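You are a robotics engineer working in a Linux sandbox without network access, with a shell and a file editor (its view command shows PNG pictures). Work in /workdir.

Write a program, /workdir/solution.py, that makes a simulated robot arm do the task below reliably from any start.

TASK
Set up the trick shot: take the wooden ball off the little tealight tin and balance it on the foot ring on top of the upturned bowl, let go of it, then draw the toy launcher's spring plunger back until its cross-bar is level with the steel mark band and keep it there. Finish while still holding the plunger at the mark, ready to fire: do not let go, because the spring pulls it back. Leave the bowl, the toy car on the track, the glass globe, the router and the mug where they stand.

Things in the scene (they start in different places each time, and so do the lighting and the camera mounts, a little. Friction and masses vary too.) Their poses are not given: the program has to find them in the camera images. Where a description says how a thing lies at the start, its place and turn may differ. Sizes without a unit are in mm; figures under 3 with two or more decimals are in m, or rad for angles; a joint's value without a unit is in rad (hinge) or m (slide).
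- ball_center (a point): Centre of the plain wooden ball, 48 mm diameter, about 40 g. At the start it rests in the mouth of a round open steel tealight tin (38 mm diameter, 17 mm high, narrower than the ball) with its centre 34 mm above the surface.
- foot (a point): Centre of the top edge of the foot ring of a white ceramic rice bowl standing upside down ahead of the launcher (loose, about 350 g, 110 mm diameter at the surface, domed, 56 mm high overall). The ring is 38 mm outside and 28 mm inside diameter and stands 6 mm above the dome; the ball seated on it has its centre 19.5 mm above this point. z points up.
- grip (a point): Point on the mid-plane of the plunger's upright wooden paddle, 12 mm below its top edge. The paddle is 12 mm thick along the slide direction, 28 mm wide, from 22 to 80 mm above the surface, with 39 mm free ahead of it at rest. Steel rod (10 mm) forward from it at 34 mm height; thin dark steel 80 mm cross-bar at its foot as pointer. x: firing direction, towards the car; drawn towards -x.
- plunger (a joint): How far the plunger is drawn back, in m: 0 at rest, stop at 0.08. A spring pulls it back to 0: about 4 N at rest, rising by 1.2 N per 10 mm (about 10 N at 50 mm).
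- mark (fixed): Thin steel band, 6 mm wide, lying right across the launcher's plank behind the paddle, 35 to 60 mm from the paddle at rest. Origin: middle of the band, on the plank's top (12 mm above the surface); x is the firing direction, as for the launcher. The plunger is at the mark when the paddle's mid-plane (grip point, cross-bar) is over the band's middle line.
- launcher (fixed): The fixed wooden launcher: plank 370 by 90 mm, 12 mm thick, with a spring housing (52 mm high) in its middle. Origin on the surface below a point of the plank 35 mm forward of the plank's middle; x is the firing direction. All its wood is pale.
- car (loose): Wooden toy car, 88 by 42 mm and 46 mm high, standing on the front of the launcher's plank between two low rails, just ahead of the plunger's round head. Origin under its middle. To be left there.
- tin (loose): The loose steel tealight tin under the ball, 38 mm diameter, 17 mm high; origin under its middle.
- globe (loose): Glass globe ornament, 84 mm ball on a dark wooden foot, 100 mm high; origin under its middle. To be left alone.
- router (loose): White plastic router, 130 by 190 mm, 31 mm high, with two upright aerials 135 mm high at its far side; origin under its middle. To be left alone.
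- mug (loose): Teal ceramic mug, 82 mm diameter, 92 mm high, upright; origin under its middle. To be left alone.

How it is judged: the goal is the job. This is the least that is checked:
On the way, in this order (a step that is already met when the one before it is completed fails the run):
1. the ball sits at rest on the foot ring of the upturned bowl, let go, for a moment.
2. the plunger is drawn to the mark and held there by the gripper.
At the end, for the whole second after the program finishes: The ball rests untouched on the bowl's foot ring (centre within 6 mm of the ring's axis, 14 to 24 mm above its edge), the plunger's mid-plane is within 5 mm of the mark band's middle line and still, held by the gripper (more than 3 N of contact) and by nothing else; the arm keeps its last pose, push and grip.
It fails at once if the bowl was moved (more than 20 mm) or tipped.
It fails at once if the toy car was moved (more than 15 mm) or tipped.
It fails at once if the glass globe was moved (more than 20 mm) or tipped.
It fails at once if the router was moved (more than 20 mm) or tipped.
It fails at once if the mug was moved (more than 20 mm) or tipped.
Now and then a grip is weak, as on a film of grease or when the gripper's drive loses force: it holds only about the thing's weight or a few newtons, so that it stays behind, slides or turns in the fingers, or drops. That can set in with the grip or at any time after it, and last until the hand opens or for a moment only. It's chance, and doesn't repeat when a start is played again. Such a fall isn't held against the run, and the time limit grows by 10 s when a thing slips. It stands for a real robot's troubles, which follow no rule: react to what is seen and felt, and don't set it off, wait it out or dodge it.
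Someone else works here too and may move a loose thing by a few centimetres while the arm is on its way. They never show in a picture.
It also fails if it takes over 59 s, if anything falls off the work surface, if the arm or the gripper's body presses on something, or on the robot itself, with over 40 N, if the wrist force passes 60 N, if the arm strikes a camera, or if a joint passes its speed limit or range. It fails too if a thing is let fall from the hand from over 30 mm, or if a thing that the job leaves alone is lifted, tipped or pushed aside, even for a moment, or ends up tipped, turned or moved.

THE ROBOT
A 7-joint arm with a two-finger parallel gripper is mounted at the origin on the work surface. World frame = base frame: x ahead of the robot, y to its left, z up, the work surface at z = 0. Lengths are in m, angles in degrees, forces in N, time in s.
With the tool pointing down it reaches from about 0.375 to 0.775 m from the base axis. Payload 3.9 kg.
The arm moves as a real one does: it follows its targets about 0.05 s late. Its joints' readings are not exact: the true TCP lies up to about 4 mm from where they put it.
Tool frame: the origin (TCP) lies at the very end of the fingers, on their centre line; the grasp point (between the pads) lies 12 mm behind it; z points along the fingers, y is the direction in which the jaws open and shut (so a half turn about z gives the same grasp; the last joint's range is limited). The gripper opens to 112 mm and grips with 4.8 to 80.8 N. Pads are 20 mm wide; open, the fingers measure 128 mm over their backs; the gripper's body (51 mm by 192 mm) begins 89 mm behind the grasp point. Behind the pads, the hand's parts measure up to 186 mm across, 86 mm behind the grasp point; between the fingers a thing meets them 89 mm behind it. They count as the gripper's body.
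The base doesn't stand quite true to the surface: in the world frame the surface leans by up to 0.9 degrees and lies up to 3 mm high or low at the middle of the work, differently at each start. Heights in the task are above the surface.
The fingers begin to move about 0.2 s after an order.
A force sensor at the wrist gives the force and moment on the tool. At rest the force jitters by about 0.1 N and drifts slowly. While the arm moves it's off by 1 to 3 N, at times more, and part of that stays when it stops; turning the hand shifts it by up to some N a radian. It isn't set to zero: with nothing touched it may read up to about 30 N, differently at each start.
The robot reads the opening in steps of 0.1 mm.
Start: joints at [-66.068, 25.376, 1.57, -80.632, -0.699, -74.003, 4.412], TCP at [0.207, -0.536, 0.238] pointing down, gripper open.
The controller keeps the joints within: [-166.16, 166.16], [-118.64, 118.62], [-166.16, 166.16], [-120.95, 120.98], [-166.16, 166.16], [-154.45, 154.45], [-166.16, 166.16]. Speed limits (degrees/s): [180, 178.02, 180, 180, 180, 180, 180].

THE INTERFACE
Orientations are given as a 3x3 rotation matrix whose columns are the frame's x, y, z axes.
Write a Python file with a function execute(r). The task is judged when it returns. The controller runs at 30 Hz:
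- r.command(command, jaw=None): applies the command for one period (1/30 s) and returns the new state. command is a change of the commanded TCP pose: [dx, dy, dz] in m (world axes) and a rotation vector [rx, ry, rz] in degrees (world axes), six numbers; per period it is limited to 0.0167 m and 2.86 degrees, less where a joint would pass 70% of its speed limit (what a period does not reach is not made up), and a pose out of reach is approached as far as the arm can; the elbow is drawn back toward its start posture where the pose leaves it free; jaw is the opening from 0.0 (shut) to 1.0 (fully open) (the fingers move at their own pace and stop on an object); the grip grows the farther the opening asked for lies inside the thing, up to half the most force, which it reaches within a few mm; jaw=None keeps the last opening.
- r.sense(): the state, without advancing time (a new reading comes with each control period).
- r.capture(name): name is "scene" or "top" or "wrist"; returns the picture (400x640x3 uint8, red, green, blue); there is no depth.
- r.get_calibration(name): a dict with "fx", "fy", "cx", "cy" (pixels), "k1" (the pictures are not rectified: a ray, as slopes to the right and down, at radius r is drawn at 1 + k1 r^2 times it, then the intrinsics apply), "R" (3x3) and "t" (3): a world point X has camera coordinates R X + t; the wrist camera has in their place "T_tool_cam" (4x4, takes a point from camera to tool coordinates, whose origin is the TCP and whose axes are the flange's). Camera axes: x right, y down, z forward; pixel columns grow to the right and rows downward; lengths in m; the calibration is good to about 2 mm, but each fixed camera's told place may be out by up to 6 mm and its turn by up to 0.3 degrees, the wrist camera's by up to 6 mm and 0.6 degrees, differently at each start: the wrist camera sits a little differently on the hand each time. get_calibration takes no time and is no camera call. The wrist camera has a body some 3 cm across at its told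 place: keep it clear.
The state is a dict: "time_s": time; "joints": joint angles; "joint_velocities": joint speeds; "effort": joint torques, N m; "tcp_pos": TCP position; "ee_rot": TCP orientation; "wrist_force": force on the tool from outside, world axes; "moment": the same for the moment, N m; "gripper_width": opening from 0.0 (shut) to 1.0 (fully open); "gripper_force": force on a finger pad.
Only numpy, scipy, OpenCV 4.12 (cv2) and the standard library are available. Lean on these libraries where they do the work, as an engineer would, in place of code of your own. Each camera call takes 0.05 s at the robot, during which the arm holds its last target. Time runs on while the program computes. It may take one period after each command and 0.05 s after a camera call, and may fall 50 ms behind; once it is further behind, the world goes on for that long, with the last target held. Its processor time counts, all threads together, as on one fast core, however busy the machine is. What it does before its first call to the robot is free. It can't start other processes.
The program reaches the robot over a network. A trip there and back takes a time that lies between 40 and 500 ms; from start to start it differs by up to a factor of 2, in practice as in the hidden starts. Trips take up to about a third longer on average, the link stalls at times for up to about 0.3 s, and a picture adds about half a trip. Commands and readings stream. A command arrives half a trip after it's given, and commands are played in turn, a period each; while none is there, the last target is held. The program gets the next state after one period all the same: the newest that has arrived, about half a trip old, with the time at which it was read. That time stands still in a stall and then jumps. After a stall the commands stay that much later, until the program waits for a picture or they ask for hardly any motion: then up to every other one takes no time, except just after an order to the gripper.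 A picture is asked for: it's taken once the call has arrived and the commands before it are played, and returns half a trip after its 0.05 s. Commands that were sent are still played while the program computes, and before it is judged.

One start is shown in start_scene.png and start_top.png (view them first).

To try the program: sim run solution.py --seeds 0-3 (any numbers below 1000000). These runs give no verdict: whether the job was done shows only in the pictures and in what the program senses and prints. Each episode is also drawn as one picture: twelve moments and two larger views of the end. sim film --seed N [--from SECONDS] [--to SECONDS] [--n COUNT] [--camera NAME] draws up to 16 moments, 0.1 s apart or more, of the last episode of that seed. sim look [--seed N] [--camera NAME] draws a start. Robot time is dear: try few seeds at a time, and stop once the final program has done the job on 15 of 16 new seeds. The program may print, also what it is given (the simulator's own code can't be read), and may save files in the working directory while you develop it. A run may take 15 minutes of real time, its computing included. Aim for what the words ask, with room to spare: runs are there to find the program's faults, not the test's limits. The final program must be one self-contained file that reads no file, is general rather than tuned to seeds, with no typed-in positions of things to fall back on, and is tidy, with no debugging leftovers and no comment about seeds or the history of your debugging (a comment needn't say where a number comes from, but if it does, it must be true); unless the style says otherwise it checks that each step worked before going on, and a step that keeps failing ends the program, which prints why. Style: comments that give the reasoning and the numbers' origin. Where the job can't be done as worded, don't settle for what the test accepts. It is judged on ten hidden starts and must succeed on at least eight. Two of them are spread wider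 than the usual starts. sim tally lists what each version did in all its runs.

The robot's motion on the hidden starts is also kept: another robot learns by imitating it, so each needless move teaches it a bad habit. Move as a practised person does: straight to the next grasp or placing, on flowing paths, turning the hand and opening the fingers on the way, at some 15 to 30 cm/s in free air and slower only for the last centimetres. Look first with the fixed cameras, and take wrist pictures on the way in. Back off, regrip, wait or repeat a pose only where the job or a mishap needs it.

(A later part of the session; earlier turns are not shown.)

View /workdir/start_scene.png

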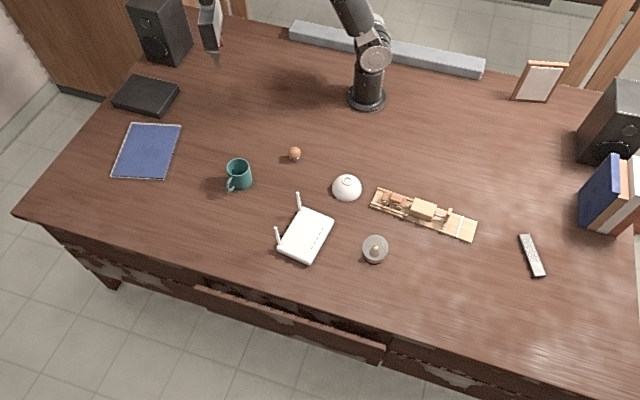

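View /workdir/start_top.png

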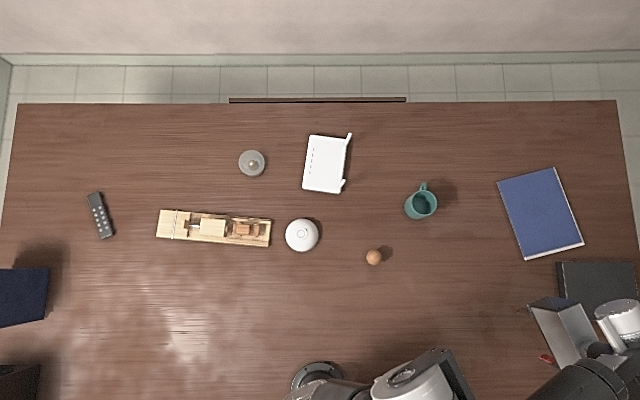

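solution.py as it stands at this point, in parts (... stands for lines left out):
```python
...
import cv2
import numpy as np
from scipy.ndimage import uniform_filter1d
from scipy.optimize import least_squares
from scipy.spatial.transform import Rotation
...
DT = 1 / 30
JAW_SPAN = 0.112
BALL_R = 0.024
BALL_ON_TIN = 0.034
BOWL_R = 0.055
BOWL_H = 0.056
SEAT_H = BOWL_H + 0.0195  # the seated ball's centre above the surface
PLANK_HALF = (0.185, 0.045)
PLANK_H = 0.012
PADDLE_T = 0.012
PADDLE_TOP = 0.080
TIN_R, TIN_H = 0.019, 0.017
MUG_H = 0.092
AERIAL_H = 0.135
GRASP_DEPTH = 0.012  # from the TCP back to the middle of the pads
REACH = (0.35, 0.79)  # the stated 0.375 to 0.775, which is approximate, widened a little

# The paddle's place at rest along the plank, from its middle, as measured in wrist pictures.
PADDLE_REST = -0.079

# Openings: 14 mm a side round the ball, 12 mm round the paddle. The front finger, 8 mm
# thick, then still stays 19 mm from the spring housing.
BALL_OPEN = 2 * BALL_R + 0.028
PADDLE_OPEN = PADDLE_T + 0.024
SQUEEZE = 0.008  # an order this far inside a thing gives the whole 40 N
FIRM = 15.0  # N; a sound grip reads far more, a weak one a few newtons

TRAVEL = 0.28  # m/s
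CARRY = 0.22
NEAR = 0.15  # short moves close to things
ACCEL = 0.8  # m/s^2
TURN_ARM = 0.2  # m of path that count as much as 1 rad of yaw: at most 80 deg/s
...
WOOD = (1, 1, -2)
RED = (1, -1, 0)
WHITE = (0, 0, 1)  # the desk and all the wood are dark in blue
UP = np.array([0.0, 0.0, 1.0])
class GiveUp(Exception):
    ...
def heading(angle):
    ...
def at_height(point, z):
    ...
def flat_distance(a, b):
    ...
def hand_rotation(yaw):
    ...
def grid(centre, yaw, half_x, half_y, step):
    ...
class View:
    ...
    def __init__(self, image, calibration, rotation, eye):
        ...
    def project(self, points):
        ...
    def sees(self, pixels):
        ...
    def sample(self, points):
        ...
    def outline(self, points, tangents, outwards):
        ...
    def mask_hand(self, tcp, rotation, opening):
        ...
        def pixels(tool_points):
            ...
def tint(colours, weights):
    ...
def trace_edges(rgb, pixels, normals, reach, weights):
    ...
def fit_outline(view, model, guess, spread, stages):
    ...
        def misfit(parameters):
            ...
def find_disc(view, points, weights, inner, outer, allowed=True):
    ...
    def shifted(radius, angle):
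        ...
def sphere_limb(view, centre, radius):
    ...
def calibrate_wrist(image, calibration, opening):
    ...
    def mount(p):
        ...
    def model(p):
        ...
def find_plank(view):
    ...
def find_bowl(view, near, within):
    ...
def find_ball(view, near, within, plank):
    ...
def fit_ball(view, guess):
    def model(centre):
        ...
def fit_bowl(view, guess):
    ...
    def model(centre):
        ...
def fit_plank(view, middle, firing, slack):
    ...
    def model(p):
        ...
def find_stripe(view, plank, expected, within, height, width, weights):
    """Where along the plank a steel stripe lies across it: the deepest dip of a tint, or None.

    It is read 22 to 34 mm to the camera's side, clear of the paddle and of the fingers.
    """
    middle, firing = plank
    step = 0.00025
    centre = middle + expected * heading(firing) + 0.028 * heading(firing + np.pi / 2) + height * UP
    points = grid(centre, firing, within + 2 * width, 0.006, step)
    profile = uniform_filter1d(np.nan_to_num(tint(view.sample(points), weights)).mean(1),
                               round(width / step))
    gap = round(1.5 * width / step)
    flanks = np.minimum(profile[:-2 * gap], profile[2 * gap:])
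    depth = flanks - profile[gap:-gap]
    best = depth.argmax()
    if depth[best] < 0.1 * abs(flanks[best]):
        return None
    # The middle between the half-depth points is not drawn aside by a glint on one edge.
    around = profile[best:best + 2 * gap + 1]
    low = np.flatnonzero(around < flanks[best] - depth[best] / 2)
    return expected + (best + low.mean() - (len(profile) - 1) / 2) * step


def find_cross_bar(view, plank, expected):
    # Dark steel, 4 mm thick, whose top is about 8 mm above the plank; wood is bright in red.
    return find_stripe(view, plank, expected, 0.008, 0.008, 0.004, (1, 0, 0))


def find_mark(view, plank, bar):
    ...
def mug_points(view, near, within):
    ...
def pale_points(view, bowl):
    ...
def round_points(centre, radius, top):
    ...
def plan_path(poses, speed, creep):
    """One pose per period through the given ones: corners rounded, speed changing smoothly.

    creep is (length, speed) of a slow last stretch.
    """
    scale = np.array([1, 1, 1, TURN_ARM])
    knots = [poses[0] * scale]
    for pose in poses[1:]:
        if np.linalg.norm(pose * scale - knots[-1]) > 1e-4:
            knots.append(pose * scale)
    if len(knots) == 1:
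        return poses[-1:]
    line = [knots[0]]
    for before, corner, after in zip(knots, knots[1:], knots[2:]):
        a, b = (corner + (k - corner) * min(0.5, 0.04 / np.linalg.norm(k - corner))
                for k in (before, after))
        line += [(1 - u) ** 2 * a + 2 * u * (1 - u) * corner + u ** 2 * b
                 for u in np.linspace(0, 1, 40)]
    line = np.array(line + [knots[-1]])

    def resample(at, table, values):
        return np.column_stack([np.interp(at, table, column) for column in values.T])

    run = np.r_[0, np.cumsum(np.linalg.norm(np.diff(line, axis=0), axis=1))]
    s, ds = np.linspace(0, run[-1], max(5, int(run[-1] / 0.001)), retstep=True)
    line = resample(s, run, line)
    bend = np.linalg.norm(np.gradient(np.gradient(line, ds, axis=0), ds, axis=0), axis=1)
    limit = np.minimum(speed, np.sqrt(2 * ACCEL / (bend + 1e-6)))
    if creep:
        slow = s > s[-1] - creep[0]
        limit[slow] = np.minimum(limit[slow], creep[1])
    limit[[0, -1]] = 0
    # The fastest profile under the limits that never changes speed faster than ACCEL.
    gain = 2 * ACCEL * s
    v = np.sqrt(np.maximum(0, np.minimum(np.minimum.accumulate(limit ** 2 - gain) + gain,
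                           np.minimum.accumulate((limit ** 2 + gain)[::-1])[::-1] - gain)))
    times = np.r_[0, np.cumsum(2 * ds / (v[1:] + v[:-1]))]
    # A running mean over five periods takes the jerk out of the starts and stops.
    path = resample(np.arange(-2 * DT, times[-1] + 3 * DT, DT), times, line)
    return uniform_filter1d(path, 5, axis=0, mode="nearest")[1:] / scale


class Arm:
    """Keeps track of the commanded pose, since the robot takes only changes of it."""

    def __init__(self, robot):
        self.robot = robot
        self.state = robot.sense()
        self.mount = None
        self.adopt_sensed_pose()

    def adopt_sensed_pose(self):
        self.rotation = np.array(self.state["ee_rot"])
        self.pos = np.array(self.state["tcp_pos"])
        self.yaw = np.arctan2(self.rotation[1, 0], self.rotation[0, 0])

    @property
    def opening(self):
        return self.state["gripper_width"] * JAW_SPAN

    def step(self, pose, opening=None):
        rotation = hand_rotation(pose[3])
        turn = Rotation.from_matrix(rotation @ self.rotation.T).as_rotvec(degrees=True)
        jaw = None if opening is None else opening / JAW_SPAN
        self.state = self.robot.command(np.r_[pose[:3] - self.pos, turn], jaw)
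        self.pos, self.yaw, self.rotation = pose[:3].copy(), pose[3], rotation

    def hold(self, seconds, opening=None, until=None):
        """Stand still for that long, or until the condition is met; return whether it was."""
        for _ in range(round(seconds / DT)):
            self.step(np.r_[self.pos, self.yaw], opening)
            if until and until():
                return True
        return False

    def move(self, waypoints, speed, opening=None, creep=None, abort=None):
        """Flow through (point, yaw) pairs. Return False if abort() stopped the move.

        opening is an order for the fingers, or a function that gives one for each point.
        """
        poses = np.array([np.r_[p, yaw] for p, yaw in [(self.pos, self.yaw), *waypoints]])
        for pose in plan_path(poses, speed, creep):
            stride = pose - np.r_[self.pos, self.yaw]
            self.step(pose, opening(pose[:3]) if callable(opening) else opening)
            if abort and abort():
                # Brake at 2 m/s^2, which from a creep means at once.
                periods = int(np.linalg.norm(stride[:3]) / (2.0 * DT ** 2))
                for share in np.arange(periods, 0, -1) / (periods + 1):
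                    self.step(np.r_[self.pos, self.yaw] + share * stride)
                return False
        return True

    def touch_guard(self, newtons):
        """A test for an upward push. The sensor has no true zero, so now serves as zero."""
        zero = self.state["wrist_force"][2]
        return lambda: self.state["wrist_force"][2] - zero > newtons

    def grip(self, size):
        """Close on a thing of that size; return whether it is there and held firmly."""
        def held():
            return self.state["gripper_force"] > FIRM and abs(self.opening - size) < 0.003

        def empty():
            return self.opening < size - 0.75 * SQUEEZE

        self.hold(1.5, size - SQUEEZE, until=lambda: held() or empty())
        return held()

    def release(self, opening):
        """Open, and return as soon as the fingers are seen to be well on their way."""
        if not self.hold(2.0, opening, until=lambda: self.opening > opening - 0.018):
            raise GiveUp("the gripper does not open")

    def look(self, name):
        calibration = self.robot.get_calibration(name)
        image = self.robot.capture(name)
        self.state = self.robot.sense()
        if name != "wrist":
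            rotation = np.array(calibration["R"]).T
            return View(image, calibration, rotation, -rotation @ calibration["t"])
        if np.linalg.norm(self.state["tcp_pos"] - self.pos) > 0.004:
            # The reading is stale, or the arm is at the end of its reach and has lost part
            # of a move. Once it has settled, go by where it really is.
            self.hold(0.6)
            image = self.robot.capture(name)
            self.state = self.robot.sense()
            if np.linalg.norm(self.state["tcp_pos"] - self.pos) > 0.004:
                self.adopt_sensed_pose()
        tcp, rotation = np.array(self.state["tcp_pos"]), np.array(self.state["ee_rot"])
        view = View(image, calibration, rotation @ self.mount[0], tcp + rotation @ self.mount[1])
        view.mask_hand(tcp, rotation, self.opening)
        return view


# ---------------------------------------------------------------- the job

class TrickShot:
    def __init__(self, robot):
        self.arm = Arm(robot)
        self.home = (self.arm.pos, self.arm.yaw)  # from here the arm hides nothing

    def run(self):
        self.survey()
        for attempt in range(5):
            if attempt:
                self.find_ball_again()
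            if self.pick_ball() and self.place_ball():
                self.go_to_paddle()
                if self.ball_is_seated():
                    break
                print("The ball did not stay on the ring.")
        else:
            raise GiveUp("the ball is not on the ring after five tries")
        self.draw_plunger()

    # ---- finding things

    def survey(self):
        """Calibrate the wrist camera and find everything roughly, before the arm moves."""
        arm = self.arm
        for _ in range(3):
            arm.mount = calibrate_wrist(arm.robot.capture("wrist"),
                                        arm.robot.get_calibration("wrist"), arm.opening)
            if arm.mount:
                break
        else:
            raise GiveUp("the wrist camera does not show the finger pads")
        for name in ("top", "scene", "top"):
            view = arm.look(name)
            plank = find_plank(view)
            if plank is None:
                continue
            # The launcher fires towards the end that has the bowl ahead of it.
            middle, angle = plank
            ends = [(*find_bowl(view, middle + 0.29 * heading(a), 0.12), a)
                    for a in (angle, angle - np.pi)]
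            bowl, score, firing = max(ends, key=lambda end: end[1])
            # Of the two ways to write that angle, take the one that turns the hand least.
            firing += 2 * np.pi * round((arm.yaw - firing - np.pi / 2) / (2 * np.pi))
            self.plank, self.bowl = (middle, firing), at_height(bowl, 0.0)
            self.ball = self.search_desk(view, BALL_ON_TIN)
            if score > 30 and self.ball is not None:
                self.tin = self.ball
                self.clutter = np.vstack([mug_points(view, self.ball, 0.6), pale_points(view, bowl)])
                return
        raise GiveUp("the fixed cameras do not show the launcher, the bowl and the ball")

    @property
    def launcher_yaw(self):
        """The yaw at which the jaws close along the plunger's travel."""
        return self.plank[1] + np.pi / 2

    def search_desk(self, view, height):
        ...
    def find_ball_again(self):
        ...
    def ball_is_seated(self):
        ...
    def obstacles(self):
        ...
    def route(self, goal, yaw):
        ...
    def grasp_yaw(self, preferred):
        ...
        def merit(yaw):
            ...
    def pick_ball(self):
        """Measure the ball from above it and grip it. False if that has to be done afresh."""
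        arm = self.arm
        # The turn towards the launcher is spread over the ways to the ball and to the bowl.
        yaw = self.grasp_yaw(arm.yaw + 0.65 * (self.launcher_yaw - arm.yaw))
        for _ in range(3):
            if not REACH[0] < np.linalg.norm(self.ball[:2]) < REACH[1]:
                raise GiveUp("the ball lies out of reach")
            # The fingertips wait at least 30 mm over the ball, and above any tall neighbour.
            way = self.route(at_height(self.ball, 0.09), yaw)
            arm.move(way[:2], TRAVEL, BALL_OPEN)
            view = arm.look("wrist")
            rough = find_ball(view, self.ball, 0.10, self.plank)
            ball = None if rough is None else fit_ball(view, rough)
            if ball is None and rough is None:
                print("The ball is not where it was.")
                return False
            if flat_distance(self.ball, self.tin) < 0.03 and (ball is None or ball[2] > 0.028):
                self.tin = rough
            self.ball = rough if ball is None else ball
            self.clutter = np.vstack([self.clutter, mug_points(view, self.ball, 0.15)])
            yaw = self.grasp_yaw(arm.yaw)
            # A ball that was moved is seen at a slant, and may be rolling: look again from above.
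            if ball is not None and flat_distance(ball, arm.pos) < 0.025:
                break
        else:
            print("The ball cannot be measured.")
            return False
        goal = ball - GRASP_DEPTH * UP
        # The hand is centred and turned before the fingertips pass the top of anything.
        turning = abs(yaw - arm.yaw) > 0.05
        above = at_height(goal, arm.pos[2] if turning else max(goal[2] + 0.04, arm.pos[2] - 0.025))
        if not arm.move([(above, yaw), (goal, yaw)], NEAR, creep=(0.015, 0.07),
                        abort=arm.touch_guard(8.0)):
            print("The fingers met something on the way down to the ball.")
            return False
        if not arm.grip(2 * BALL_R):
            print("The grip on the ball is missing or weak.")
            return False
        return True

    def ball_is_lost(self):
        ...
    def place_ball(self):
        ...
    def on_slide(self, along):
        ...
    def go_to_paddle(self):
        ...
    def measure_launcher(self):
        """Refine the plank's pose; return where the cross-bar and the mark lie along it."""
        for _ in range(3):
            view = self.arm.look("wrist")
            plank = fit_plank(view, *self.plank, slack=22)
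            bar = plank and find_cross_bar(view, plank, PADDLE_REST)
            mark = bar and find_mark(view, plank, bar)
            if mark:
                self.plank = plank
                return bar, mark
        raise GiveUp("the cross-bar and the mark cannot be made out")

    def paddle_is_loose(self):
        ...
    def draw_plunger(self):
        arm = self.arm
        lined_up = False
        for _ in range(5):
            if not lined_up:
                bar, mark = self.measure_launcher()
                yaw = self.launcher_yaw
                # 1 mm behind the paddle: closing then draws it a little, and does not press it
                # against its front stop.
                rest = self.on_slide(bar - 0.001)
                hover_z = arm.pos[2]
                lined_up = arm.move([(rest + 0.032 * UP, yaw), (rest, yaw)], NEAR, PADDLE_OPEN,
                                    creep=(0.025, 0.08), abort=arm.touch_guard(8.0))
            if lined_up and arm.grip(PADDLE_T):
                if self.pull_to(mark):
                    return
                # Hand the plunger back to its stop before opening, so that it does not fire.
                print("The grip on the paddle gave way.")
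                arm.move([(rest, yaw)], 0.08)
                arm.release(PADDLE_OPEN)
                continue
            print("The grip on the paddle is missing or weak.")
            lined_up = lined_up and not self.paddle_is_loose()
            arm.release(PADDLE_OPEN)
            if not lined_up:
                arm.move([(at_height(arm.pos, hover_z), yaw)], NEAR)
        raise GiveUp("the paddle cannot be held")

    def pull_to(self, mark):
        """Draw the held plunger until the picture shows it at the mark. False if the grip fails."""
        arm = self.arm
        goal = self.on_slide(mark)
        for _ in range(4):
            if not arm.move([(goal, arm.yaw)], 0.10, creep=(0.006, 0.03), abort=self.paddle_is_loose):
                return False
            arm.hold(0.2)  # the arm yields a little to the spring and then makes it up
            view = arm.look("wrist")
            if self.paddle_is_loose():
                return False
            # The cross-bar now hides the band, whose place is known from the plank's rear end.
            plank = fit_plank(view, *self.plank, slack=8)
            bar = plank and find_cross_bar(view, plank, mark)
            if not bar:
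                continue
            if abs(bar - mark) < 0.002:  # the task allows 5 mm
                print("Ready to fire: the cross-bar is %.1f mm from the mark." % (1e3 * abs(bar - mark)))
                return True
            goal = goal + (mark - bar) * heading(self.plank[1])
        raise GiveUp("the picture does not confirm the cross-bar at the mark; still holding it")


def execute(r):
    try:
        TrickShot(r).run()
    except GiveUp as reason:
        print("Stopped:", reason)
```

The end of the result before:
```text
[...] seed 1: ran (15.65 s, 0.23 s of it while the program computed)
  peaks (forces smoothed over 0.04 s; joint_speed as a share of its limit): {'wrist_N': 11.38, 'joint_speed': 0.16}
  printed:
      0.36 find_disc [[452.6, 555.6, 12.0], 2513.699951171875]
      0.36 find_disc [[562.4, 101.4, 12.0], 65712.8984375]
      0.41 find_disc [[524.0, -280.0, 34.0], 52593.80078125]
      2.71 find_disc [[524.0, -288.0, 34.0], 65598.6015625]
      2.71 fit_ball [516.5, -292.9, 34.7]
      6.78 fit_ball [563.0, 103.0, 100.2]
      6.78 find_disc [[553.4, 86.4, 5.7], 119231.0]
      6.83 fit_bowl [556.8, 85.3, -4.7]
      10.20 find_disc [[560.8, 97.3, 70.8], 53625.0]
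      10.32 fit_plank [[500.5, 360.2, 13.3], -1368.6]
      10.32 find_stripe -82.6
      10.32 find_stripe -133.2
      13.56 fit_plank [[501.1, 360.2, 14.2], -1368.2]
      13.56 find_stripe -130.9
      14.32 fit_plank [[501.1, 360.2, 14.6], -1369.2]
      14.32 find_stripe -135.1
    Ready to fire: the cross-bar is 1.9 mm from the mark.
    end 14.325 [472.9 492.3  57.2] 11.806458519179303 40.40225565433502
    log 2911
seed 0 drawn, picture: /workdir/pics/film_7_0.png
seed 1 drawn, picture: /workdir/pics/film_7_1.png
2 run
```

```bash
cd /workdir; cat > dev/show.py <<'E'
import sys,pickle,cv2,numpy as np
np.set_printoptions(precision=1,suppress=True,linewidth=200)
rows=[]
for k in sys.argv[1:]:
    P,tr=pickle.load(open('data/run_%s.pkl'%k,'rb'))
    W=[p['im'][120:300,220:440,::-1] for p in P[1:] if p['name']=='wrist'][:6]
    W+=[W[0]*0]*(6-len(W)); rows+= [np.hstack(W[:3]),np.hstack(W[3:])]
cv2.imwrite('dev/m.png',cv2.resize(np.vstack(rows),None,fx=2.4,fy=2.4,interpolation=cv2.INTER_CUBIC))
E
python3 dev/show.py 7014 2911
cat > dev/tr.py <<'E'
import sys,pickle,numpy as np
np.set_printoptions(precision=1,suppress=True,linewidth=200)
P,tr=pickle.load(open('data/run_%s.pkl'%sys.argv[1],'rb')); pos=P[0]['s']['tcp_pos'].copy(); f0=P[0]['s']['wrist_force']
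for i,(c,j,s) in enumerate(tr):
    pos+=c[:3]
    if i%int(sys.argv[4])==0 and float(sys.argv[2])<s['time_s']<float(sys.argv[3]): print('%.2f'%s['time_s'],pos*1e3,'v%3d'%(np.linalg.norm(c[:3])*3e4),(s['tcp_pos']-pos)*1e3,j and round(j*112),'%.1f %.1f'%(s['gripper_width']*112,s['gripper_force']),s['wrist_force']-f0)
E
python3 dev/tr.py 7014 2.5 15 3
```

View /workdir/dev/m.png

View /workdir/pics/film_7_0.png

```text
2.79 [ 535.7 -336.4  115.8] v 24 [1.  0.1 2.1] None 76.0 0.0 [-0.9  0.3 -0.4]
2.89 [ 534.  -338.7  109.8] v 91 [1.8 1.8 7.9] None 76.0 0.0 [-1.3 -0.4  0.3]
2.98 [ 531.3 -342.2   97.6] v142 [ 4.7  3.4 18. ] None 76.0 0.0 [-1.1  0.4  0.5]
3.09 [ 529.7 -344.4   83. ] v149 [ 5.9  1.4 22.1] None 76.0 0.0 [-0.6  1.4  1.2]
3.19 [ 529.1 -345.2   68. ] v149 [ 2.9  0.5 20.9] None 76.0 0.0 [-1.4 -0.8  0.3]
3.29 [ 529.  -345.4   53.1] v147 [ 0.7 -1.2 19.7] None 76.0 0.0 [-1.1 -0.5 -0.5]
3.39 [ 529.  -345.4   40.6] v110 [-0.  -1.8 16.9] None 76.0 0.0 [-1.8 -0.5  0.3]
3.48 [ 529.  -345.4   32.3] v 72 [-0.2 -1.2 12.2] None 76.0 0.0 [-1.1  0.9 -0.9]
3.59 [ 529.  -345.4   25.9] v 55 [-0.3 -0.5  7.7] None 76.0 0.0 [-1.4  0.4 -0.7]
3.69 [ 529.  -345.4   23. ] v 15 [ 0.  -0.5  4.5] None 76.0 0.0 [-1.1 -0.4 -0.2]
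3.79 [ 529.  -345.4   22.7] v  0 [-0.  -0.3  0.8] 40 76.0 0.0 [-1.1 -0.3 -0.4]
3.89 [ 529.  -345.4   22.7] v  0 [-0.2 -0.1  0.1] 40 76.0 0.0 [-1.1 -0.  -0.2]
3.98 [ 529.  -345.4   22.7] v  0 [-0.6  0.1  0.1] 40 76.0 0.0 [-1.2 -0.   0. ]
4.09 [ 529.  -345.4   22.7] v  0 [-0.9  0.3  0.2] 40 73.3 0.0 [-1.2  0.2 -0.1]
4.19 [ 529.  -345.4   22.7] v  0 [-1.2  0.5  0.2] 40 62.5 0.0 [-1.2 -0.1 -0.1]
4.29 [ 529.  -345.4   22.7] v  0 [-1.5  0.7 -0.1] 40 50.2 0.2 [-1.   0.7 -0.2]
4.39 [ 529.  -345.4   23.2] v 10 [-0.9  0.3 -0.5] None 46.7 40.4 [-1.4  0.1 -0.6]
4.49 [ 529.  -345.4   27.7] v 66 [-0.4 -0.  -4.7] None 46.7 40.4 [-1.3  0.3 -0.9]
4.59 [ 529.  -345.4   39.6] v146 [  0.4  -0.4 -15.8] None 46.7 40.4 [-0.4 -0.2 -1. ]
4.69 [ 529.  -345.4   58.6] v206 [ -1.5   0.9 -29.8] None 46.7 40.4 [-1.9 -0.8 -2. ]
4.79 [ 528.5 -344.9   80.4] v218 [ -1.    0.3 -34.5] None 46.7 40.4 [-1.4 -0.4 -1.7]
4.89 [ 524.5 -340.3  100.5] v205 [  3.7  -4.9 -31.8] None 46.7 40.4 [-0.5 -0.6  0.1]
4.99 [ 514.5 -328.7  113.2] v202 [ 12.3 -14.7 -22.5] None 46.7 40.4 [ 0.3 -0.6 -0.5]
5.09 [ 501.  -313.2  116.8] v212 [ 21.8 -23.6  -7.8] None 46.7 40.4 [-0.4 -1.2 -0.5]
5.19 [ 486.9 -297.1  117. ] v213 [ 21.3 -24.2  -0.3] None 46.7 40.4 [-1.8 -2.1 -0.3]
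5.29 [ 472.9 -281.   117. ] v213 [ 20.9 -23.7   0.6] None 46.7 40.4 [-0.4 -1.1 -1. ]
5.38 [ 458.8 -264.9  117. ] v213 [ 23.1 -26.1   0.3] None 46.7 40.4 [-1.3  0.3 -0.5]
5.49 [ 444.7 -248.8  117. ] v213 [ 20.8 -23.4   0.2] None 46.7 40.4 [-1.6 -1.   0.6]
5.59 [ 430.7 -232.6  117. ] v213 [ 20.9 -23.4   0.3] None 46.7 40.4 [-2.4  0.6  0.4]
5.68 [ 416.6 -216.5  116.7] v213 [ 22.1 -24.7   0.7] None 46.7 40.4 [-0.4  0.7  0.9]
5.79 [ 403.6 -201.5  114.1] v188 [ 20.1 -22.2   3.3] None 46.7 40.4 [-0.9 -1.7  0.6]
5.89 [ 395.6 -192.4  106.7] v125 [ 14.5 -15.7   9.7] None 46.7 40.4 [-1.7 -1.4  1.2]
5.98 [ 393.8 -190.4   96.2] v100 [ 6.6 -6.1 16.3] None 46.7 40.4 [-1.7  1.3  1. ]
6.09 [ 393.8 -190.4   90.2] v 36 [ 3.1 -1.  14.1] None 46.7 40.4 [-1.6  0.8 -0. ]
6.19 [ 393.8 -190.4   89.2] v  2 [ 3.  -1.3  6.6] None 46.7 40.4 [-1.4 -0.9 -1. ]
6.53 [ 393.4 -191.3   88.5] v 24 [1.  0.1 1.9] None 46.7 40.4 [-1.6 -0.3 -0.6]
6.62 [ 391.1 -195.6   84.5] v 79 [3.2 4.2 5.6] None 46.7 40.4 [-1.7  0.4 -0. ]
6.72 [ 389.  -199.7   78.3] v 68 [4.4 6.  8.8] None 46.7 40.4 [-0.6  0.1  0.5]
6.83 [ 388.6 -200.5   74.2] v 32 [2.2 3.1 6.2] None 46.7 40.4 [-0.7 -0.7 -0.5]
6.92 [ 388.6 -200.5   71.3] v 27 [0.3 1.1 3.9] None 46.7 40.4 [-2.1 -0.1 -0.3]
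7.03 [ 388.6 -200.5   69.3] v 14 [-0.1 -0.1  2.8] None 46.7 40.4 [-1.2 -0.5 -0.5]
7.12 [ 388.6 -200.5   68.8] v  1 [-0.6 -1.4  1.2] None 46.7 40.4 [-1.7 -0.  -0. ]
7.22 [ 388.6 -200.5   68.8] v  0 [-1.1 -2.   0.3] 76 46.7 40.4 [-1.3 -0.1 -0.5]
7.33 [ 388.6 -200.5   68.8] v  0 [-1.2 -1.4  0.3] 76 46.7 40.4 [-0.9 -0.1 -0.3]
7.42 [ 388.6 -200.5   68.8] v  0 [-1.3 -0.7  0.2] 76 47.2 2.2 [-1.5 -0.2 -0.6]
7.52 [ 388.6 -200.5   68.8] v  0 [-1.5 -0.2  0.1] 76 55.4 0.0 [-1.1 -0.2 -0.1]
7.62 [ 388.6 -200.5   69.3] v 10 [-1.8  0.2 -0.7] None 68.4 0.0 [-1.3 -0.1 -0.6]
7.72 [ 388.6 -200.5   73.8] v 66 [-1.4  0.2 -4.9] None 75.1 0.0 [-1.7  0.1 -0.5]
7.83 [ 388.6 -200.5   85.7] v146 [ -0.3  -0.2 -15.6] None 75.9 0.0 [-0.7 -0.1 -1.2]
7.92 [ 388.7 -199.9  105.1] v210 [ -2.   -0.2 -27.4] None 76.0 0.0 [-1.8  1.2 -0.3]
8.02 [ 390.4 -193.6  124.3] v196 [ -3.5  -6.5 -30.9] None 76.0 0.0 [-2.  -1.4 -1.3]
8.12 [ 394.8 -177.   134.1] v216 [ -6.  -19.9 -17.6] None 76.0 0.0 [-2.7 -1.2  1.3]
8.22 [ 401.4 -152.4  134.9] v271 [ -8.6 -32.6  -4. ] None 76.0 0.0 [-2.  -0.8  2.2]
8.32 [ 408.6 -125.5  132.5] v279 [ -8.3 -40.8   3.4] None 76.0 0.0 [-1.1 -2.1  1.3]
8.41 [415.8 -98.5 130. ] v279 [ -9.9 -42.3   4.3] 36 76.0 0.0 [-1.9 -0.7  0.6]
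8.52 [422.9 -71.6 127.6] v279 [ -9.5 -39.1   3.8] 36 76.0 0.0 [-2.4  0.9 -0.2]
8.62 [430.1 -44.6 125.1] v280 [ -8.2 -36.8   5.1] 36 76.0 0.0 [-1.3 -2.4 -1.4]
8.72 [437.3 -17.7 122.7] v280 [ -8.9 -37.4   6.3] 36 70.1 0.0 [ 0.1 -0.5  1.2]
8.82 [444.5   9.3 120.2] v280 [-11.9 -39.3   5.5] 36 58.4 0.0 [-1.9 -0.1 -2.4]
8.93 [451.7  36.2 117.7] v280 [-12.  -39.3   5.4] 36 46.0 0.0 [-2.5 -0.7  0.8]
9.03 [458.9  63.2 115.3] v280 [-11.6 -39.3   5.4] 36 37.4 0.0 [-1.5 -0.8  1.4]
9.12 [466.1  90.1 112.8] v280 [-10.8 -39.3   5.5] 36 36.1 0.0 [-1.  -0.7  1. ]
9.22 [473.2 117.1 110.3] v278 [ -9.4 -39.1   5.5] 36 36.0 0.0 [-1.7 -0.5 -1.6]
9.32 [479.9 142.1 108. ] v245 [ -8.7 -37.1   5.4] 36 36.0 0.0 [-0.5 -0.2 -0.2]
9.43 [484.9 161.  106.3] v170 [ -6.6 -29.7   4.7] 36 36.0 0.0 [-1.   0.8  1.7]
9.53 [487.9 172.2 105.3] v 88 [ -3.8 -18.6   3.5] 36 36.0 0.0 [-1.2  1.1 -0.7]
9.62 [489.  176.2 104.9] v 22 [ -3.  -13.1   2.3] 36 36.0 0.0 [-0.9 -1.1  0. ]
10.10 [489.  176.6 104.8] v  3 [-0.1  0.9  0.8] 36 36.0 0.0 [-1.4 -0.6  0.1]
10.19 [487.7 175.5 103. ] v 40 [1.2 2.  2.6] 36 36.0 0.0 [-1.4  0.6  0.2]
10.30 [483.3 172.   96.6] v107 [5.9 3.7 9.2] 36 36.0 0.0 [-1.3 -0.6  1. ]
10.38 [479.2 168.7  86.4] v110 [ 9.1  4.6 16.2] 36 36.0 0.0 [-0.7 -0.1  0.6]
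10.50 [478.  167.7  77.6] v 81 [ 3.   0.7 12.8] 36 36.0 0.0 [-1.7 -1.1  0.9]
10.59 [477.8 167.6  69.6] v 79 [ 0.4 -0.9 11.2] 36 36.0 0.0 [-1.5 -0.4  0.1]
10.69 [477.8 167.6  62.3] v 64 [ 0.3 -0.7 10. ] 36 36.0 0.0 [-0.5 -0.6  0.9]
10.80 [477.8 167.6  58.8] v 19 [ 0.1 -0.4  4.9] 36 36.0 0.0 [-2.1 -1.2 -0.2]
10.89 [477.8 167.6  58.5] v  0 [-0.3 -0.5  0.6] 4 36.0 0.0 [-1.2 -0.6 -0.5]
11.00 [477.8 167.6  58.5] v  0 [-0.5 -0.6 -0.2] 4 36.0 0.0 [-1.  -0.1 -0.3]
11.10 [477.8 167.6  58.5] v  0 [-0.8 -0.7 -0.2] 4 36.0 0.0 [-1.3 -0.6 -0.2]
11.18 [477.8 167.6  58.5] v  0 [-1.1 -0.9 -0.1] 4 34.6 0.0 [-1.5 -0.2 -0.5]
11.29 [477.8 167.6  58.5] v  0 [-1.5 -1.   0. ] 4 23.5 0.0 [-1.7 -0.4 -0.4]
11.40 [477.8 167.6  58.5] v  0 [-0.8  2.4  0.1] 4 11.8 40.4 [ 0.5  6.5 -6.6]
11.50 [478.1 168.9  58.5] v 24 [-1.   1.2  0. ] None 11.8 40.4 [-1.4  6.8 -1.7]
11.59 [479.4 174.9  58.5] v 78 [-2.3 -4.8  0. ] None 11.8 40.4 [-3.   4.6 -0.3]
11.69 [481.4 184.3  58.5] v 99 [ -4.2 -13.8  -0. ] None 11.8 40.4 [-4.4 -5.4 -0.4]
11.80 [483.5 194.1  58.5] v 98 [ -4.7 -16.1  -0. ] None 11.8 40.5 [-6.8 -4.8  2.8]
11.89 [485.2 201.9  58.5] v 67 [ -4.4 -14.9   0. ] None 11.8 40.5 [-6.2 -6.9  3.4]
12.00 [486.1 206.1  58.5] v 32 [-3.1 -9.3  0.1] None 11.8 40.5 [-6.3 -7.2  5.4]
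12.10 [486.6 208.4  58.5] v 19 [-2.3 -5.6  0.1] None 11.8 40.4 [-6.1 -7.3  6.5]
12.20 [486.8 209.1  58.5] v  3 [-2.  -4.1  0.1] None 11.8 40.5 [-6.9 -7.8  6.6]
12.29 [486.8 209.2  58.5] v  0 [-1.8 -3.4  0.1] None 11.8 40.5 [-8.2 -7.2  6.7]
12.40 [486.8 209.2  58.5] v  0 [-1.8 -3.3  0.1] None 11.8 40.5 [-8.3 -7.   6.3]
12.68 [486.8 209.5  58.5] v  5 [-1.9 -3.6  0.1] None 11.8 40.5 [-8.1 -6.9  6.1]
12.78 [487.2 211.1  58.5] v 22 [-2.2 -5.3  0.1] None 11.8 40.5 [-8.1 -7.4  4.2]
12.88 [487.8 213.8  58.5] v 26 [-2.6 -7.2  0.1] None 11.8 40.5 [-8.5 -7.7  5.8]
12.97 [488.2 215.6  58.5] v 13 [-2.6 -6.8  0.1] None 11.8 40.5 [-8.1 -8.3  6.8]
13.07 [488.2 216.   58.5] v  1 [-2.1 -4.7  0.1] None 11.8 40.5 [-7.9 -7.7  7.3]
13.17 [488.2 216.   58.5] v  0 [-1.9 -3.7  0.1] None 11.8 40.5 [-8.4 -7.9  7.6]
13.27 [488.2 216.   58.5] v  0 [-1.9 -3.7  0.1] None 11.8 40.5 [-8.3 -7.7  6.6]
13.55 [488.2 216.   58.5] v  0 [-1.9 -3.7  0.1] None 11.8 40.5 [-8.4 -7.9  6.7]
13.65 [488.2 216.   58.5] v  0 [-1.9 -3.7  0.1] None 11.8 40.5 [-7.7 -7.7  5.8]
13.76 [488.2 216.   58.5] v  0 [-1.9 -4.   0.2] None 11.8 40.6 [-7.2 -8.   4.6]
13.86 [488.2 216.   58.5] v  0 [-1.9 -3.9  0.1] None 11.8 40.5 [-8.6 -8.3  6.6]
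13.94 [488.2 216.   58.5] v  0 [-1.9 -3.9  0.1] None 11.8 40.5 [-8.5 -8.1  6.9]
14.05 [488.2 216.   58.5] v  0 [-1.9 -3.9  0.1] None 11.8 40.5 [-8.7 -8.   6.7]
```

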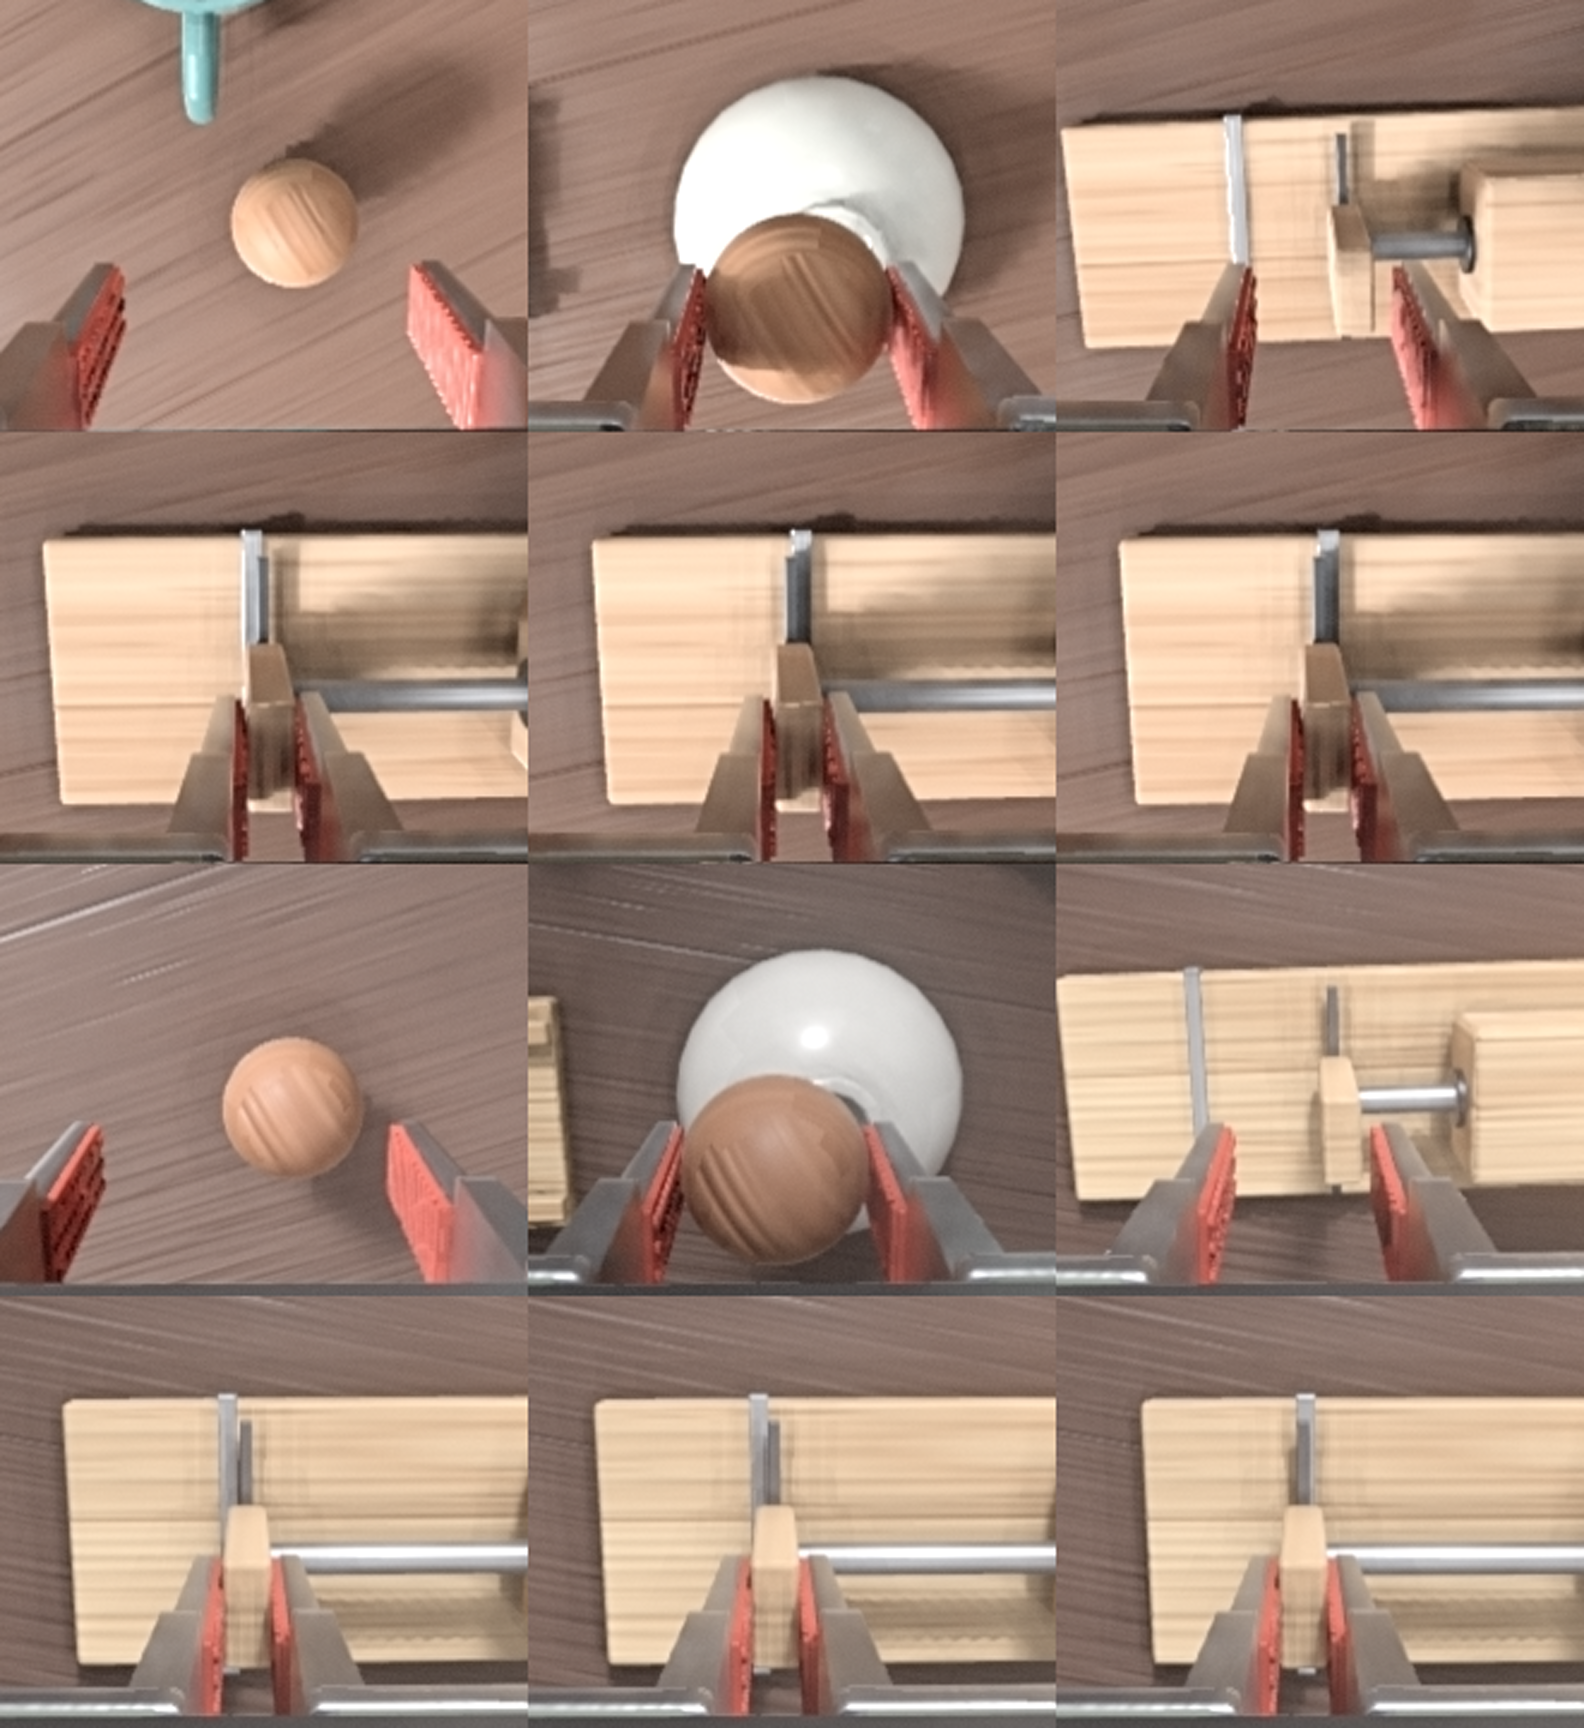

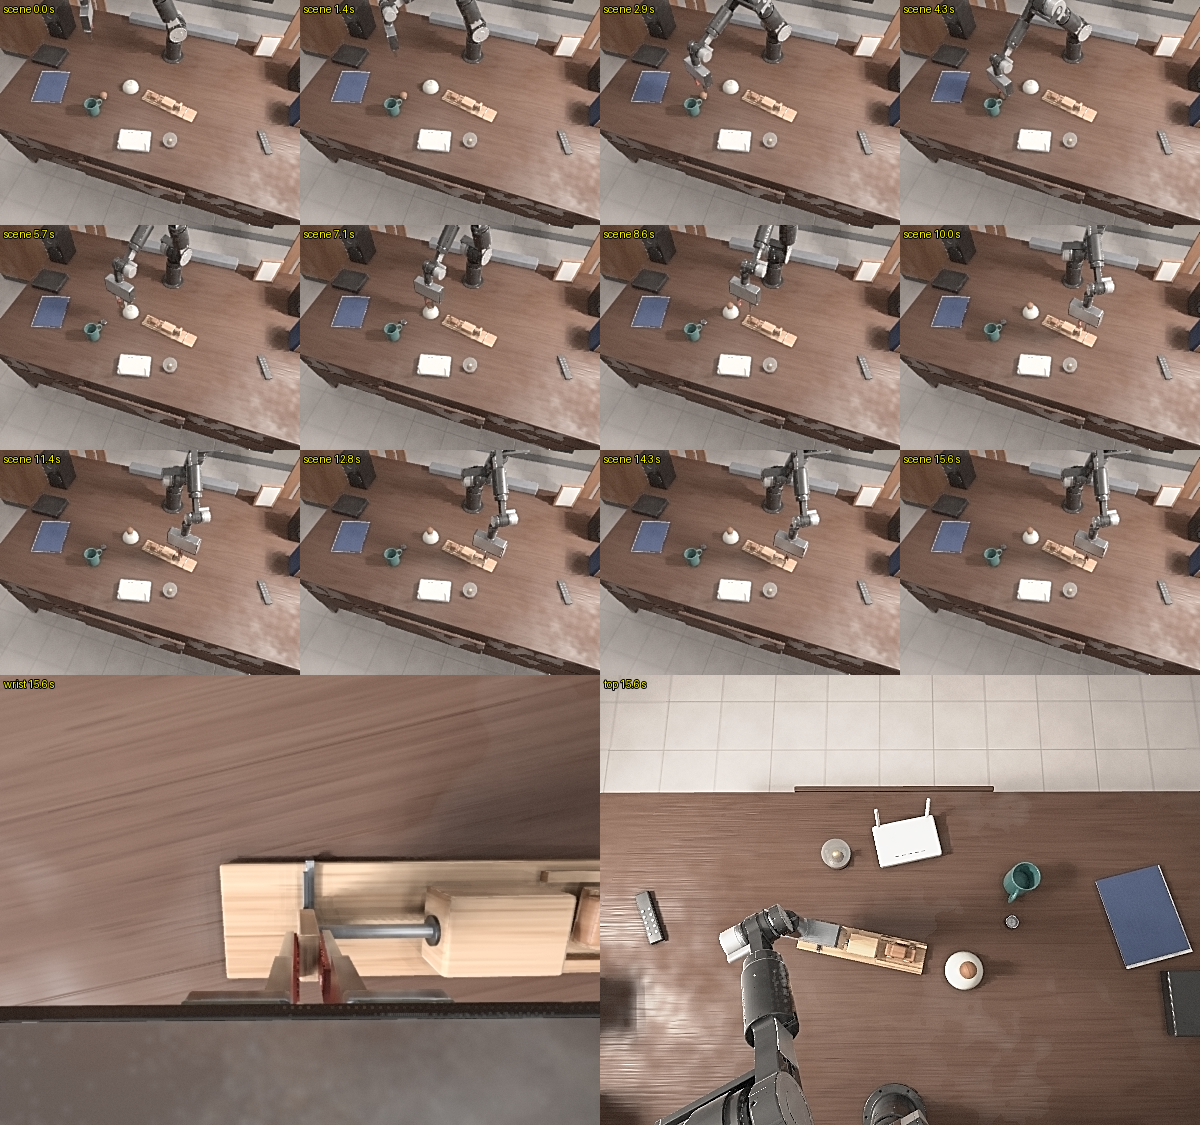

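```bash
cd /workdir; python3 - <<'E'
s=open('solution.py').read()
def rep(a,b):
    global s
    assert s.count(a)==1,(s.count(a),a); s=s.replace(a,b)
rep('''    # The middle between the half-depth points is not drawn aside by a glint on one edge.
    around = profile[best:best + 2 * gap + 1]
    low = np.flatnonzero(around < flanks[best] - depth[best] / 2)
    return expected + (best + low.mean() - (len(profile) - 1) / 2) * step
''','''    # The dip's very bottom: a shadow beside the stripe would draw its centroid aside.
    bottom = best + profile[best:best + 2 * gap + 1].argmin()
    return expected + (bottom - (len(profile) - 1) / 2) * step
''')
rep('''def find_cross_bar(view, plank, expected):''','''def find_cross_bar(view, plank):''')
rep('''find_stripe(view, plank, expected, 0.008''','''find_stripe(view, plank, PADDLE_REST, 0.008''')
rep("find_cross_bar(view, plank, PADDLE_REST)","find_cross_bar(view, plank)")
rep('''    def look(self, name):
''','''    def look(self, name, loaded=False):
        """Take a picture. loaded says that a force is holding the arm off its target."""
''')
rep('''        if np.linalg.norm(self.state["tcp_pos"] - self.pos) > 0.004:
            # The reading''','''        if not loaded and np.linalg.norm(self.state["tcp_pos"] - self.pos) > 0.004:
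            # The reading''')
a=s.index('    def pull_to'); b=s.index('def execute')
s=s[:a]+'''    def pull_to(self, bar, mark):
        """Draw the held plunger until the picture shows it at the mark. False if the grip fails."""
        arm = self.arm
        spring = 4.0 + 120.0 * (bar - mark)  # N, from the task
        goal = self.on_slide(mark - ARM_YIELD * spring)
        for _ in range(4):
            if not arm.move([(goal, arm.yaw)], 0.10, creep=(0.006, 0.04), abort=self.paddle_is_loose):
                return False
            view = arm.look("wrist", loaded=True)
            if self.paddle_is_loose():
                return False
            # The cross-bar now hides the band, so the band is placed by the plank's outline.
            # The paddle's mid-plane is midway between the shut fingers.
            plank = fit_plank(view, *self.plank, slack=8)
            if plank is None:
                continue
            paddle = arm.state["tcp_pos"] - GRASP_DEPTH * np.array(arm.state["ee_rot"])[:, 2]
            short = (paddle - plank[0]) @ heading(plank[1]) - mark
            if abs(short) < 0.0015:  # the task allows 5 mm
                print("Ready to fire: the plunger is %.1f mm from the mark." % (1e3 * abs(short)))
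                return True
            goal = goal - short * heading(plank[1])
        raise GiveUp("the picture does not confirm the plunger at the mark; still holding it")


'''+s[b:]
rep("self.pull_to(mark)","self.pull_to(bar, mark)")
rep('''
# Openings''','''# The arm gives way sideways under a load, by about this much (m/N) when it draws the plunger.
ARM_YIELD = 0.0004

# Openings''')
rep('''            if ball is None and rough is None:
                print("The ball is not where it was.")
                return False
''','''            if rough is None:
                print("The ball is not where it was.")
                return False
            if ball is not None and not self.aligned:
                self.align_survey(ball)
''')
rep('''    @property
    def launcher_yaw''','''    def align_survey(self, ball):
        """Shift all that the fixed camera found by its error at the ball, as the hand sees it.

        The camera's and the joints' errors add up to 20 mm at most; more means that the
        ball was moved, which tells nothing about the rest.
        """
        self.aligned = True
        shift = at_height(ball - self.tin, 0.0)
        if np.linalg.norm(shift) < 0.02:
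            self.bowl = self.bowl + shift
            self.plank = (self.plank[0] + shift, self.plank[1])
            self.clutter = self.clutter + shift

    @property
    def launcher_yaw''')
rep('''        self.home = (self.arm.pos, self.arm.yaw)  # from here the arm hides nothing
''','''        self.home = (self.arm.pos, self.arm.yaw)  # from here the arm hides nothing
        self.aligned = False
''')
rep('''        if not arm.move([(above, yaw), (goal, yaw)], NEAR, creep=(0.015, 0.07),
                        abort=arm.touch_guard(8.0)):''','''        if not arm.move([(above, yaw), (goal, yaw)], NEAR, close_near(goal, 2 * BALL_R),
                        creep=(0.015, 0.07), abort=arm.touch_guard(8.0)):''')
rep('''                lined_up = arm.move([(rest + 0.032 * UP, yaw), (rest, yaw)], NEAR, PADDLE_OPEN,
                                    creep=(0.025, 0.08), abort=arm.touch_guard(8.0))''','''                lined_up = arm.move([(rest + 0.032 * UP, yaw), (rest, yaw)], NEAR,
                                    close_near(rest, PADDLE_T), creep=(0.025, 0.08),
                                    abort=arm.touch_guard(8.0))''')
rep('''class Arm:
''','''def close_near(goal, size):
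    """Orders for a move that ends in a grip: the fingers start 0.2 s late, so order early."""
    return lambda point: size - SQUEEZE if np.linalg.norm(point - goal) < 0.004 else None


class Arm:
''')
open('solution.py','w').write(s)
E
cat > dev/touch.py <<'E'
exec(open('/workdir/dev/wrap.py').read())
def hook():
    rel=Arm.release
    def release(a,o):
        if abs(a.opening-.047)<.003:
            a.hold(.3); z0=a.pos[2]; f0=a.state['wrist_force'][2]; L=[]
            for i in range(70):
                a.step(np.r_[a.pos-.0002*UP,a.yaw]); L.append(((z0-a.state['tcp_pos'][2])*1e3,a.state['wrist_force'][2]-f0))
                if L[-1][1]>4: break
            print('TOUCH',np.array(L)[-8:].T, a.state['wrist_force']-0)
        rel(a,o)
    Arm.release=release
E
sim run dev/touch.py --seeds 2-5
```

```text
seed 2: ran (15.57 s, 0.23 s of it while the program computed)
  peaks (forces smoothed over 0.04 s; joint_speed as a share of its limit): {'wrist_N': 13.02, 'joint_speed': 0.2}
  printed:
      0.47 find_disc [[469.4, 601.6, 12.0], 4903.2998046875]
      0.47 find_disc [[458.6, -44.6, 12.0], 86038.1015625]
      0.52 find_disc [[560.0, -204.0, 34.0], 55878.8984375]
      3.02 find_disc [[548.0, -208.0, 34.0], 51185.5]
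      3.02 fit_ball [549.8, -213.4, 31.9]
      7.17 fit_ball [450.1, -55.2, 98.0]
      7.17 find_disc [[436.5, -41.9, 5.0], 109167.0]
      7.22 fit_bowl [442.3, -51.2, -3.5]
    TOUCH [[ 2.3  2.5  2.6  2.8  2.9  3.   3.1  3.3]
     [-0.3 -0.1  0.2  0.7  1.2  1.9  3.6  6.2]] [ -1.1  -5.3 -14.3]
      11.66 find_disc [[454.3, -47.2, 72.0], 45334.0]
      11.78 fit_plank [[492.8, 229.9, 11.8], -1747.4]
      11.78 find_stripe -79.5
      11.78 find_stripe -125.0
      13.85 fit_plank [[493.1, 230.4, 11.8], -1747.3]
      14.25 fit_plank [[493.2, 230.6, 11.8], -1747.0]
    Ready to fire: the plunger is 0.1 mm from the mark.
    end 14.25 [515.4 353.7  56.3] 11.806458519179303 40.530025362968445
    log 3610
seed 3: ran (15.31 s, 0.24 s of it while the program computed)
  peaks (forces smoothed over 0.04 s; joint_speed as a share of its limit): {'wrist_N': 17.85, 'joint_speed': 0.21}
  printed:
      0.43 find_disc [[411.9, 664.8, 12.0], 7015.60009765625]
      0.43 find_disc [[441.1, 4.2, 12.0], 71576.203125]
      0.47 find_disc [[488.0, -244.0, 34.0], 38855.5]
      2.79 find_disc [[484.0, -240.0, 34.0], 34789.1015625]
      2.79 fit_ball [485.5, -249.4, 28.3]
      6.13 fit_ball [439.6, -0.7, 98.3]
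      6.13 find_disc [[429.6, 7.8, 5.0], 97138.703125]
      6.17 fit_bowl [434.5, 0.0, -4.7]
    TOUCH [[ 3.1  3.4  3.5  3.7  3.9  4.1  4.2  4.4]
     [-0.1  0.4  0.3  0.6  1.6  2.8  3.5  5.4]] [ 4.5 -0.8  5.2]
      10.97 find_disc [[438.5, 4.0, 70.8], 48103.5]
      11.21 fit_plank [[424.6, 285.6, 5.8], -1527.3]
      11.21 find_stripe -73.8
      11.21 find_stripe -137.5
      13.54 fit_plank [[425.6, 285.5, 5.8], -1526.6]
      13.97 fit_plank [[425.6, 285.5, 5.8], -1526.7]
    Ready to fire: the plunger is 0.8 mm from the mark.
    end 13.9667 [419.  423.5  49.7] 11.806458519179303 40.545918345451355
    log 4893
seed 4: ran (14.97 s, 0.23 s of it while the program computed)
  peaks (forces smoothed over 0.04 s; joint_speed as a share of its limit): {'wrist_N': 21.06, 'joint_speed': 0.2}
  printed:
      0.38 find_disc [[512.4, 575.6, 12.0], 6035.2001953125]
      0.38 find_disc [[450.6, -79.6, 12.0], 68429.703125]
      0.42 find_disc [[572.0, -196.0, 34.0], 49543.0]
      3.08 find_disc [[560.0, -192.0, 34.0], 42040.0]
      3.08 fit_ball [569.6, -203.8, 35.4]
      6.12 fit_ball [448.3, -88.6, 101.4]
      6.12 find_disc [[439.3, -78.4, 6.4], 87917.0]
      6.19 fit_bowl [446.8, -88.2, 3.6]
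    TOUCH [[ 2.9  3.1  3.2  3.4  3.6  3.7  3.8  3.9]
     [-0.2  0.2  0.5  0.9  1.8  2.5  3.2  4.5]] [-14.9  -0.5  -0.8]
      10.75 find_disc [[446.8, -84.2, 79.1], 37347.69921875]
      10.91 fit_plank [[497.1, 193.6, 10.8], -1742.8]
      10.91 find_stripe -73.0
      10.91 find_stripe -125.0
      13.21 fit_plank [[497.9, 193.5, 10.8], -1743.9]
      13.63 fit_plank [[498.1, 193.7, 10.8], -1744.3]
    Ready to fire: the plunger is 0.3 mm from the mark.
    end 13.6333 [519.1 317.2  54.3] 11.806458519179303 40.31950235366821
    log 1943
seed 5: ran (14.96 s, 0.19 s of it while the program computed)
  peaks (forces smoothed over 0.04 s; joint_speed as a share of its limit): {'wrist_N': 14.88, 'joint_speed': 0.18}
  printed:
      0.60 find_disc [[648.3, 564.4, 12.0], 2814.5]
      0.60 find_disc [[524.7, -87.4, 12.0], 82585.8984375]
      0.60 find_disc [[456.0, -228.0, 34.0], 40569.30078125]
      3.05 find_disc [[452.0, -232.0, 34.0], 47705.1015625]
      3.05 fit_ball [447.9, -236.9, 31.4]
      6.04 fit_ball [517.2, -95.1, 98.1]
      6.04 find_disc [[510.6, -87.3, 5.0], 133514.203125]
      6.04 fit_bowl [516.7, -96.0, -2.7]
    TOUCH [[ 2.4  2.6  2.7  2.9  2.9  3.1  3.2  3.3]
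     [ 0.1 -0.1  0.2  0.5  0.5  2.   3.5  4.5]] [  2.6 -17.2   0.8]
      10.64 find_disc [[520.7, -92.0, 72.8], 51618.19921875]
      10.82 fit_plank [[538.2, 189.1, 14.0], -1662.9]
      10.82 find_stripe -79.5
      10.82 find_stripe -138.8
      13.12 fit_plank [[538.8, 189.5, 14.0], -1662.4]
      13.60 fit_plank [[538.9, 189.5, 14.0], -1662.1]
    Ready to fire: the plunger is 0.3 mm from the mark.
    end 13.6 [551.6 328.   58.8] 11.907368421052631 40.57303547859192
    log 9030
seed 2 drawn, picture: /workdir/pics/film_11_2.png
seed 3 drawn, picture: /workdir/pics/film_11_3.png
seed 4 drawn, picture: /workdir/pics/film_11_4.png
seed 5 drawn, picture: /workdir/pics/film_11_5.png
4 run
```

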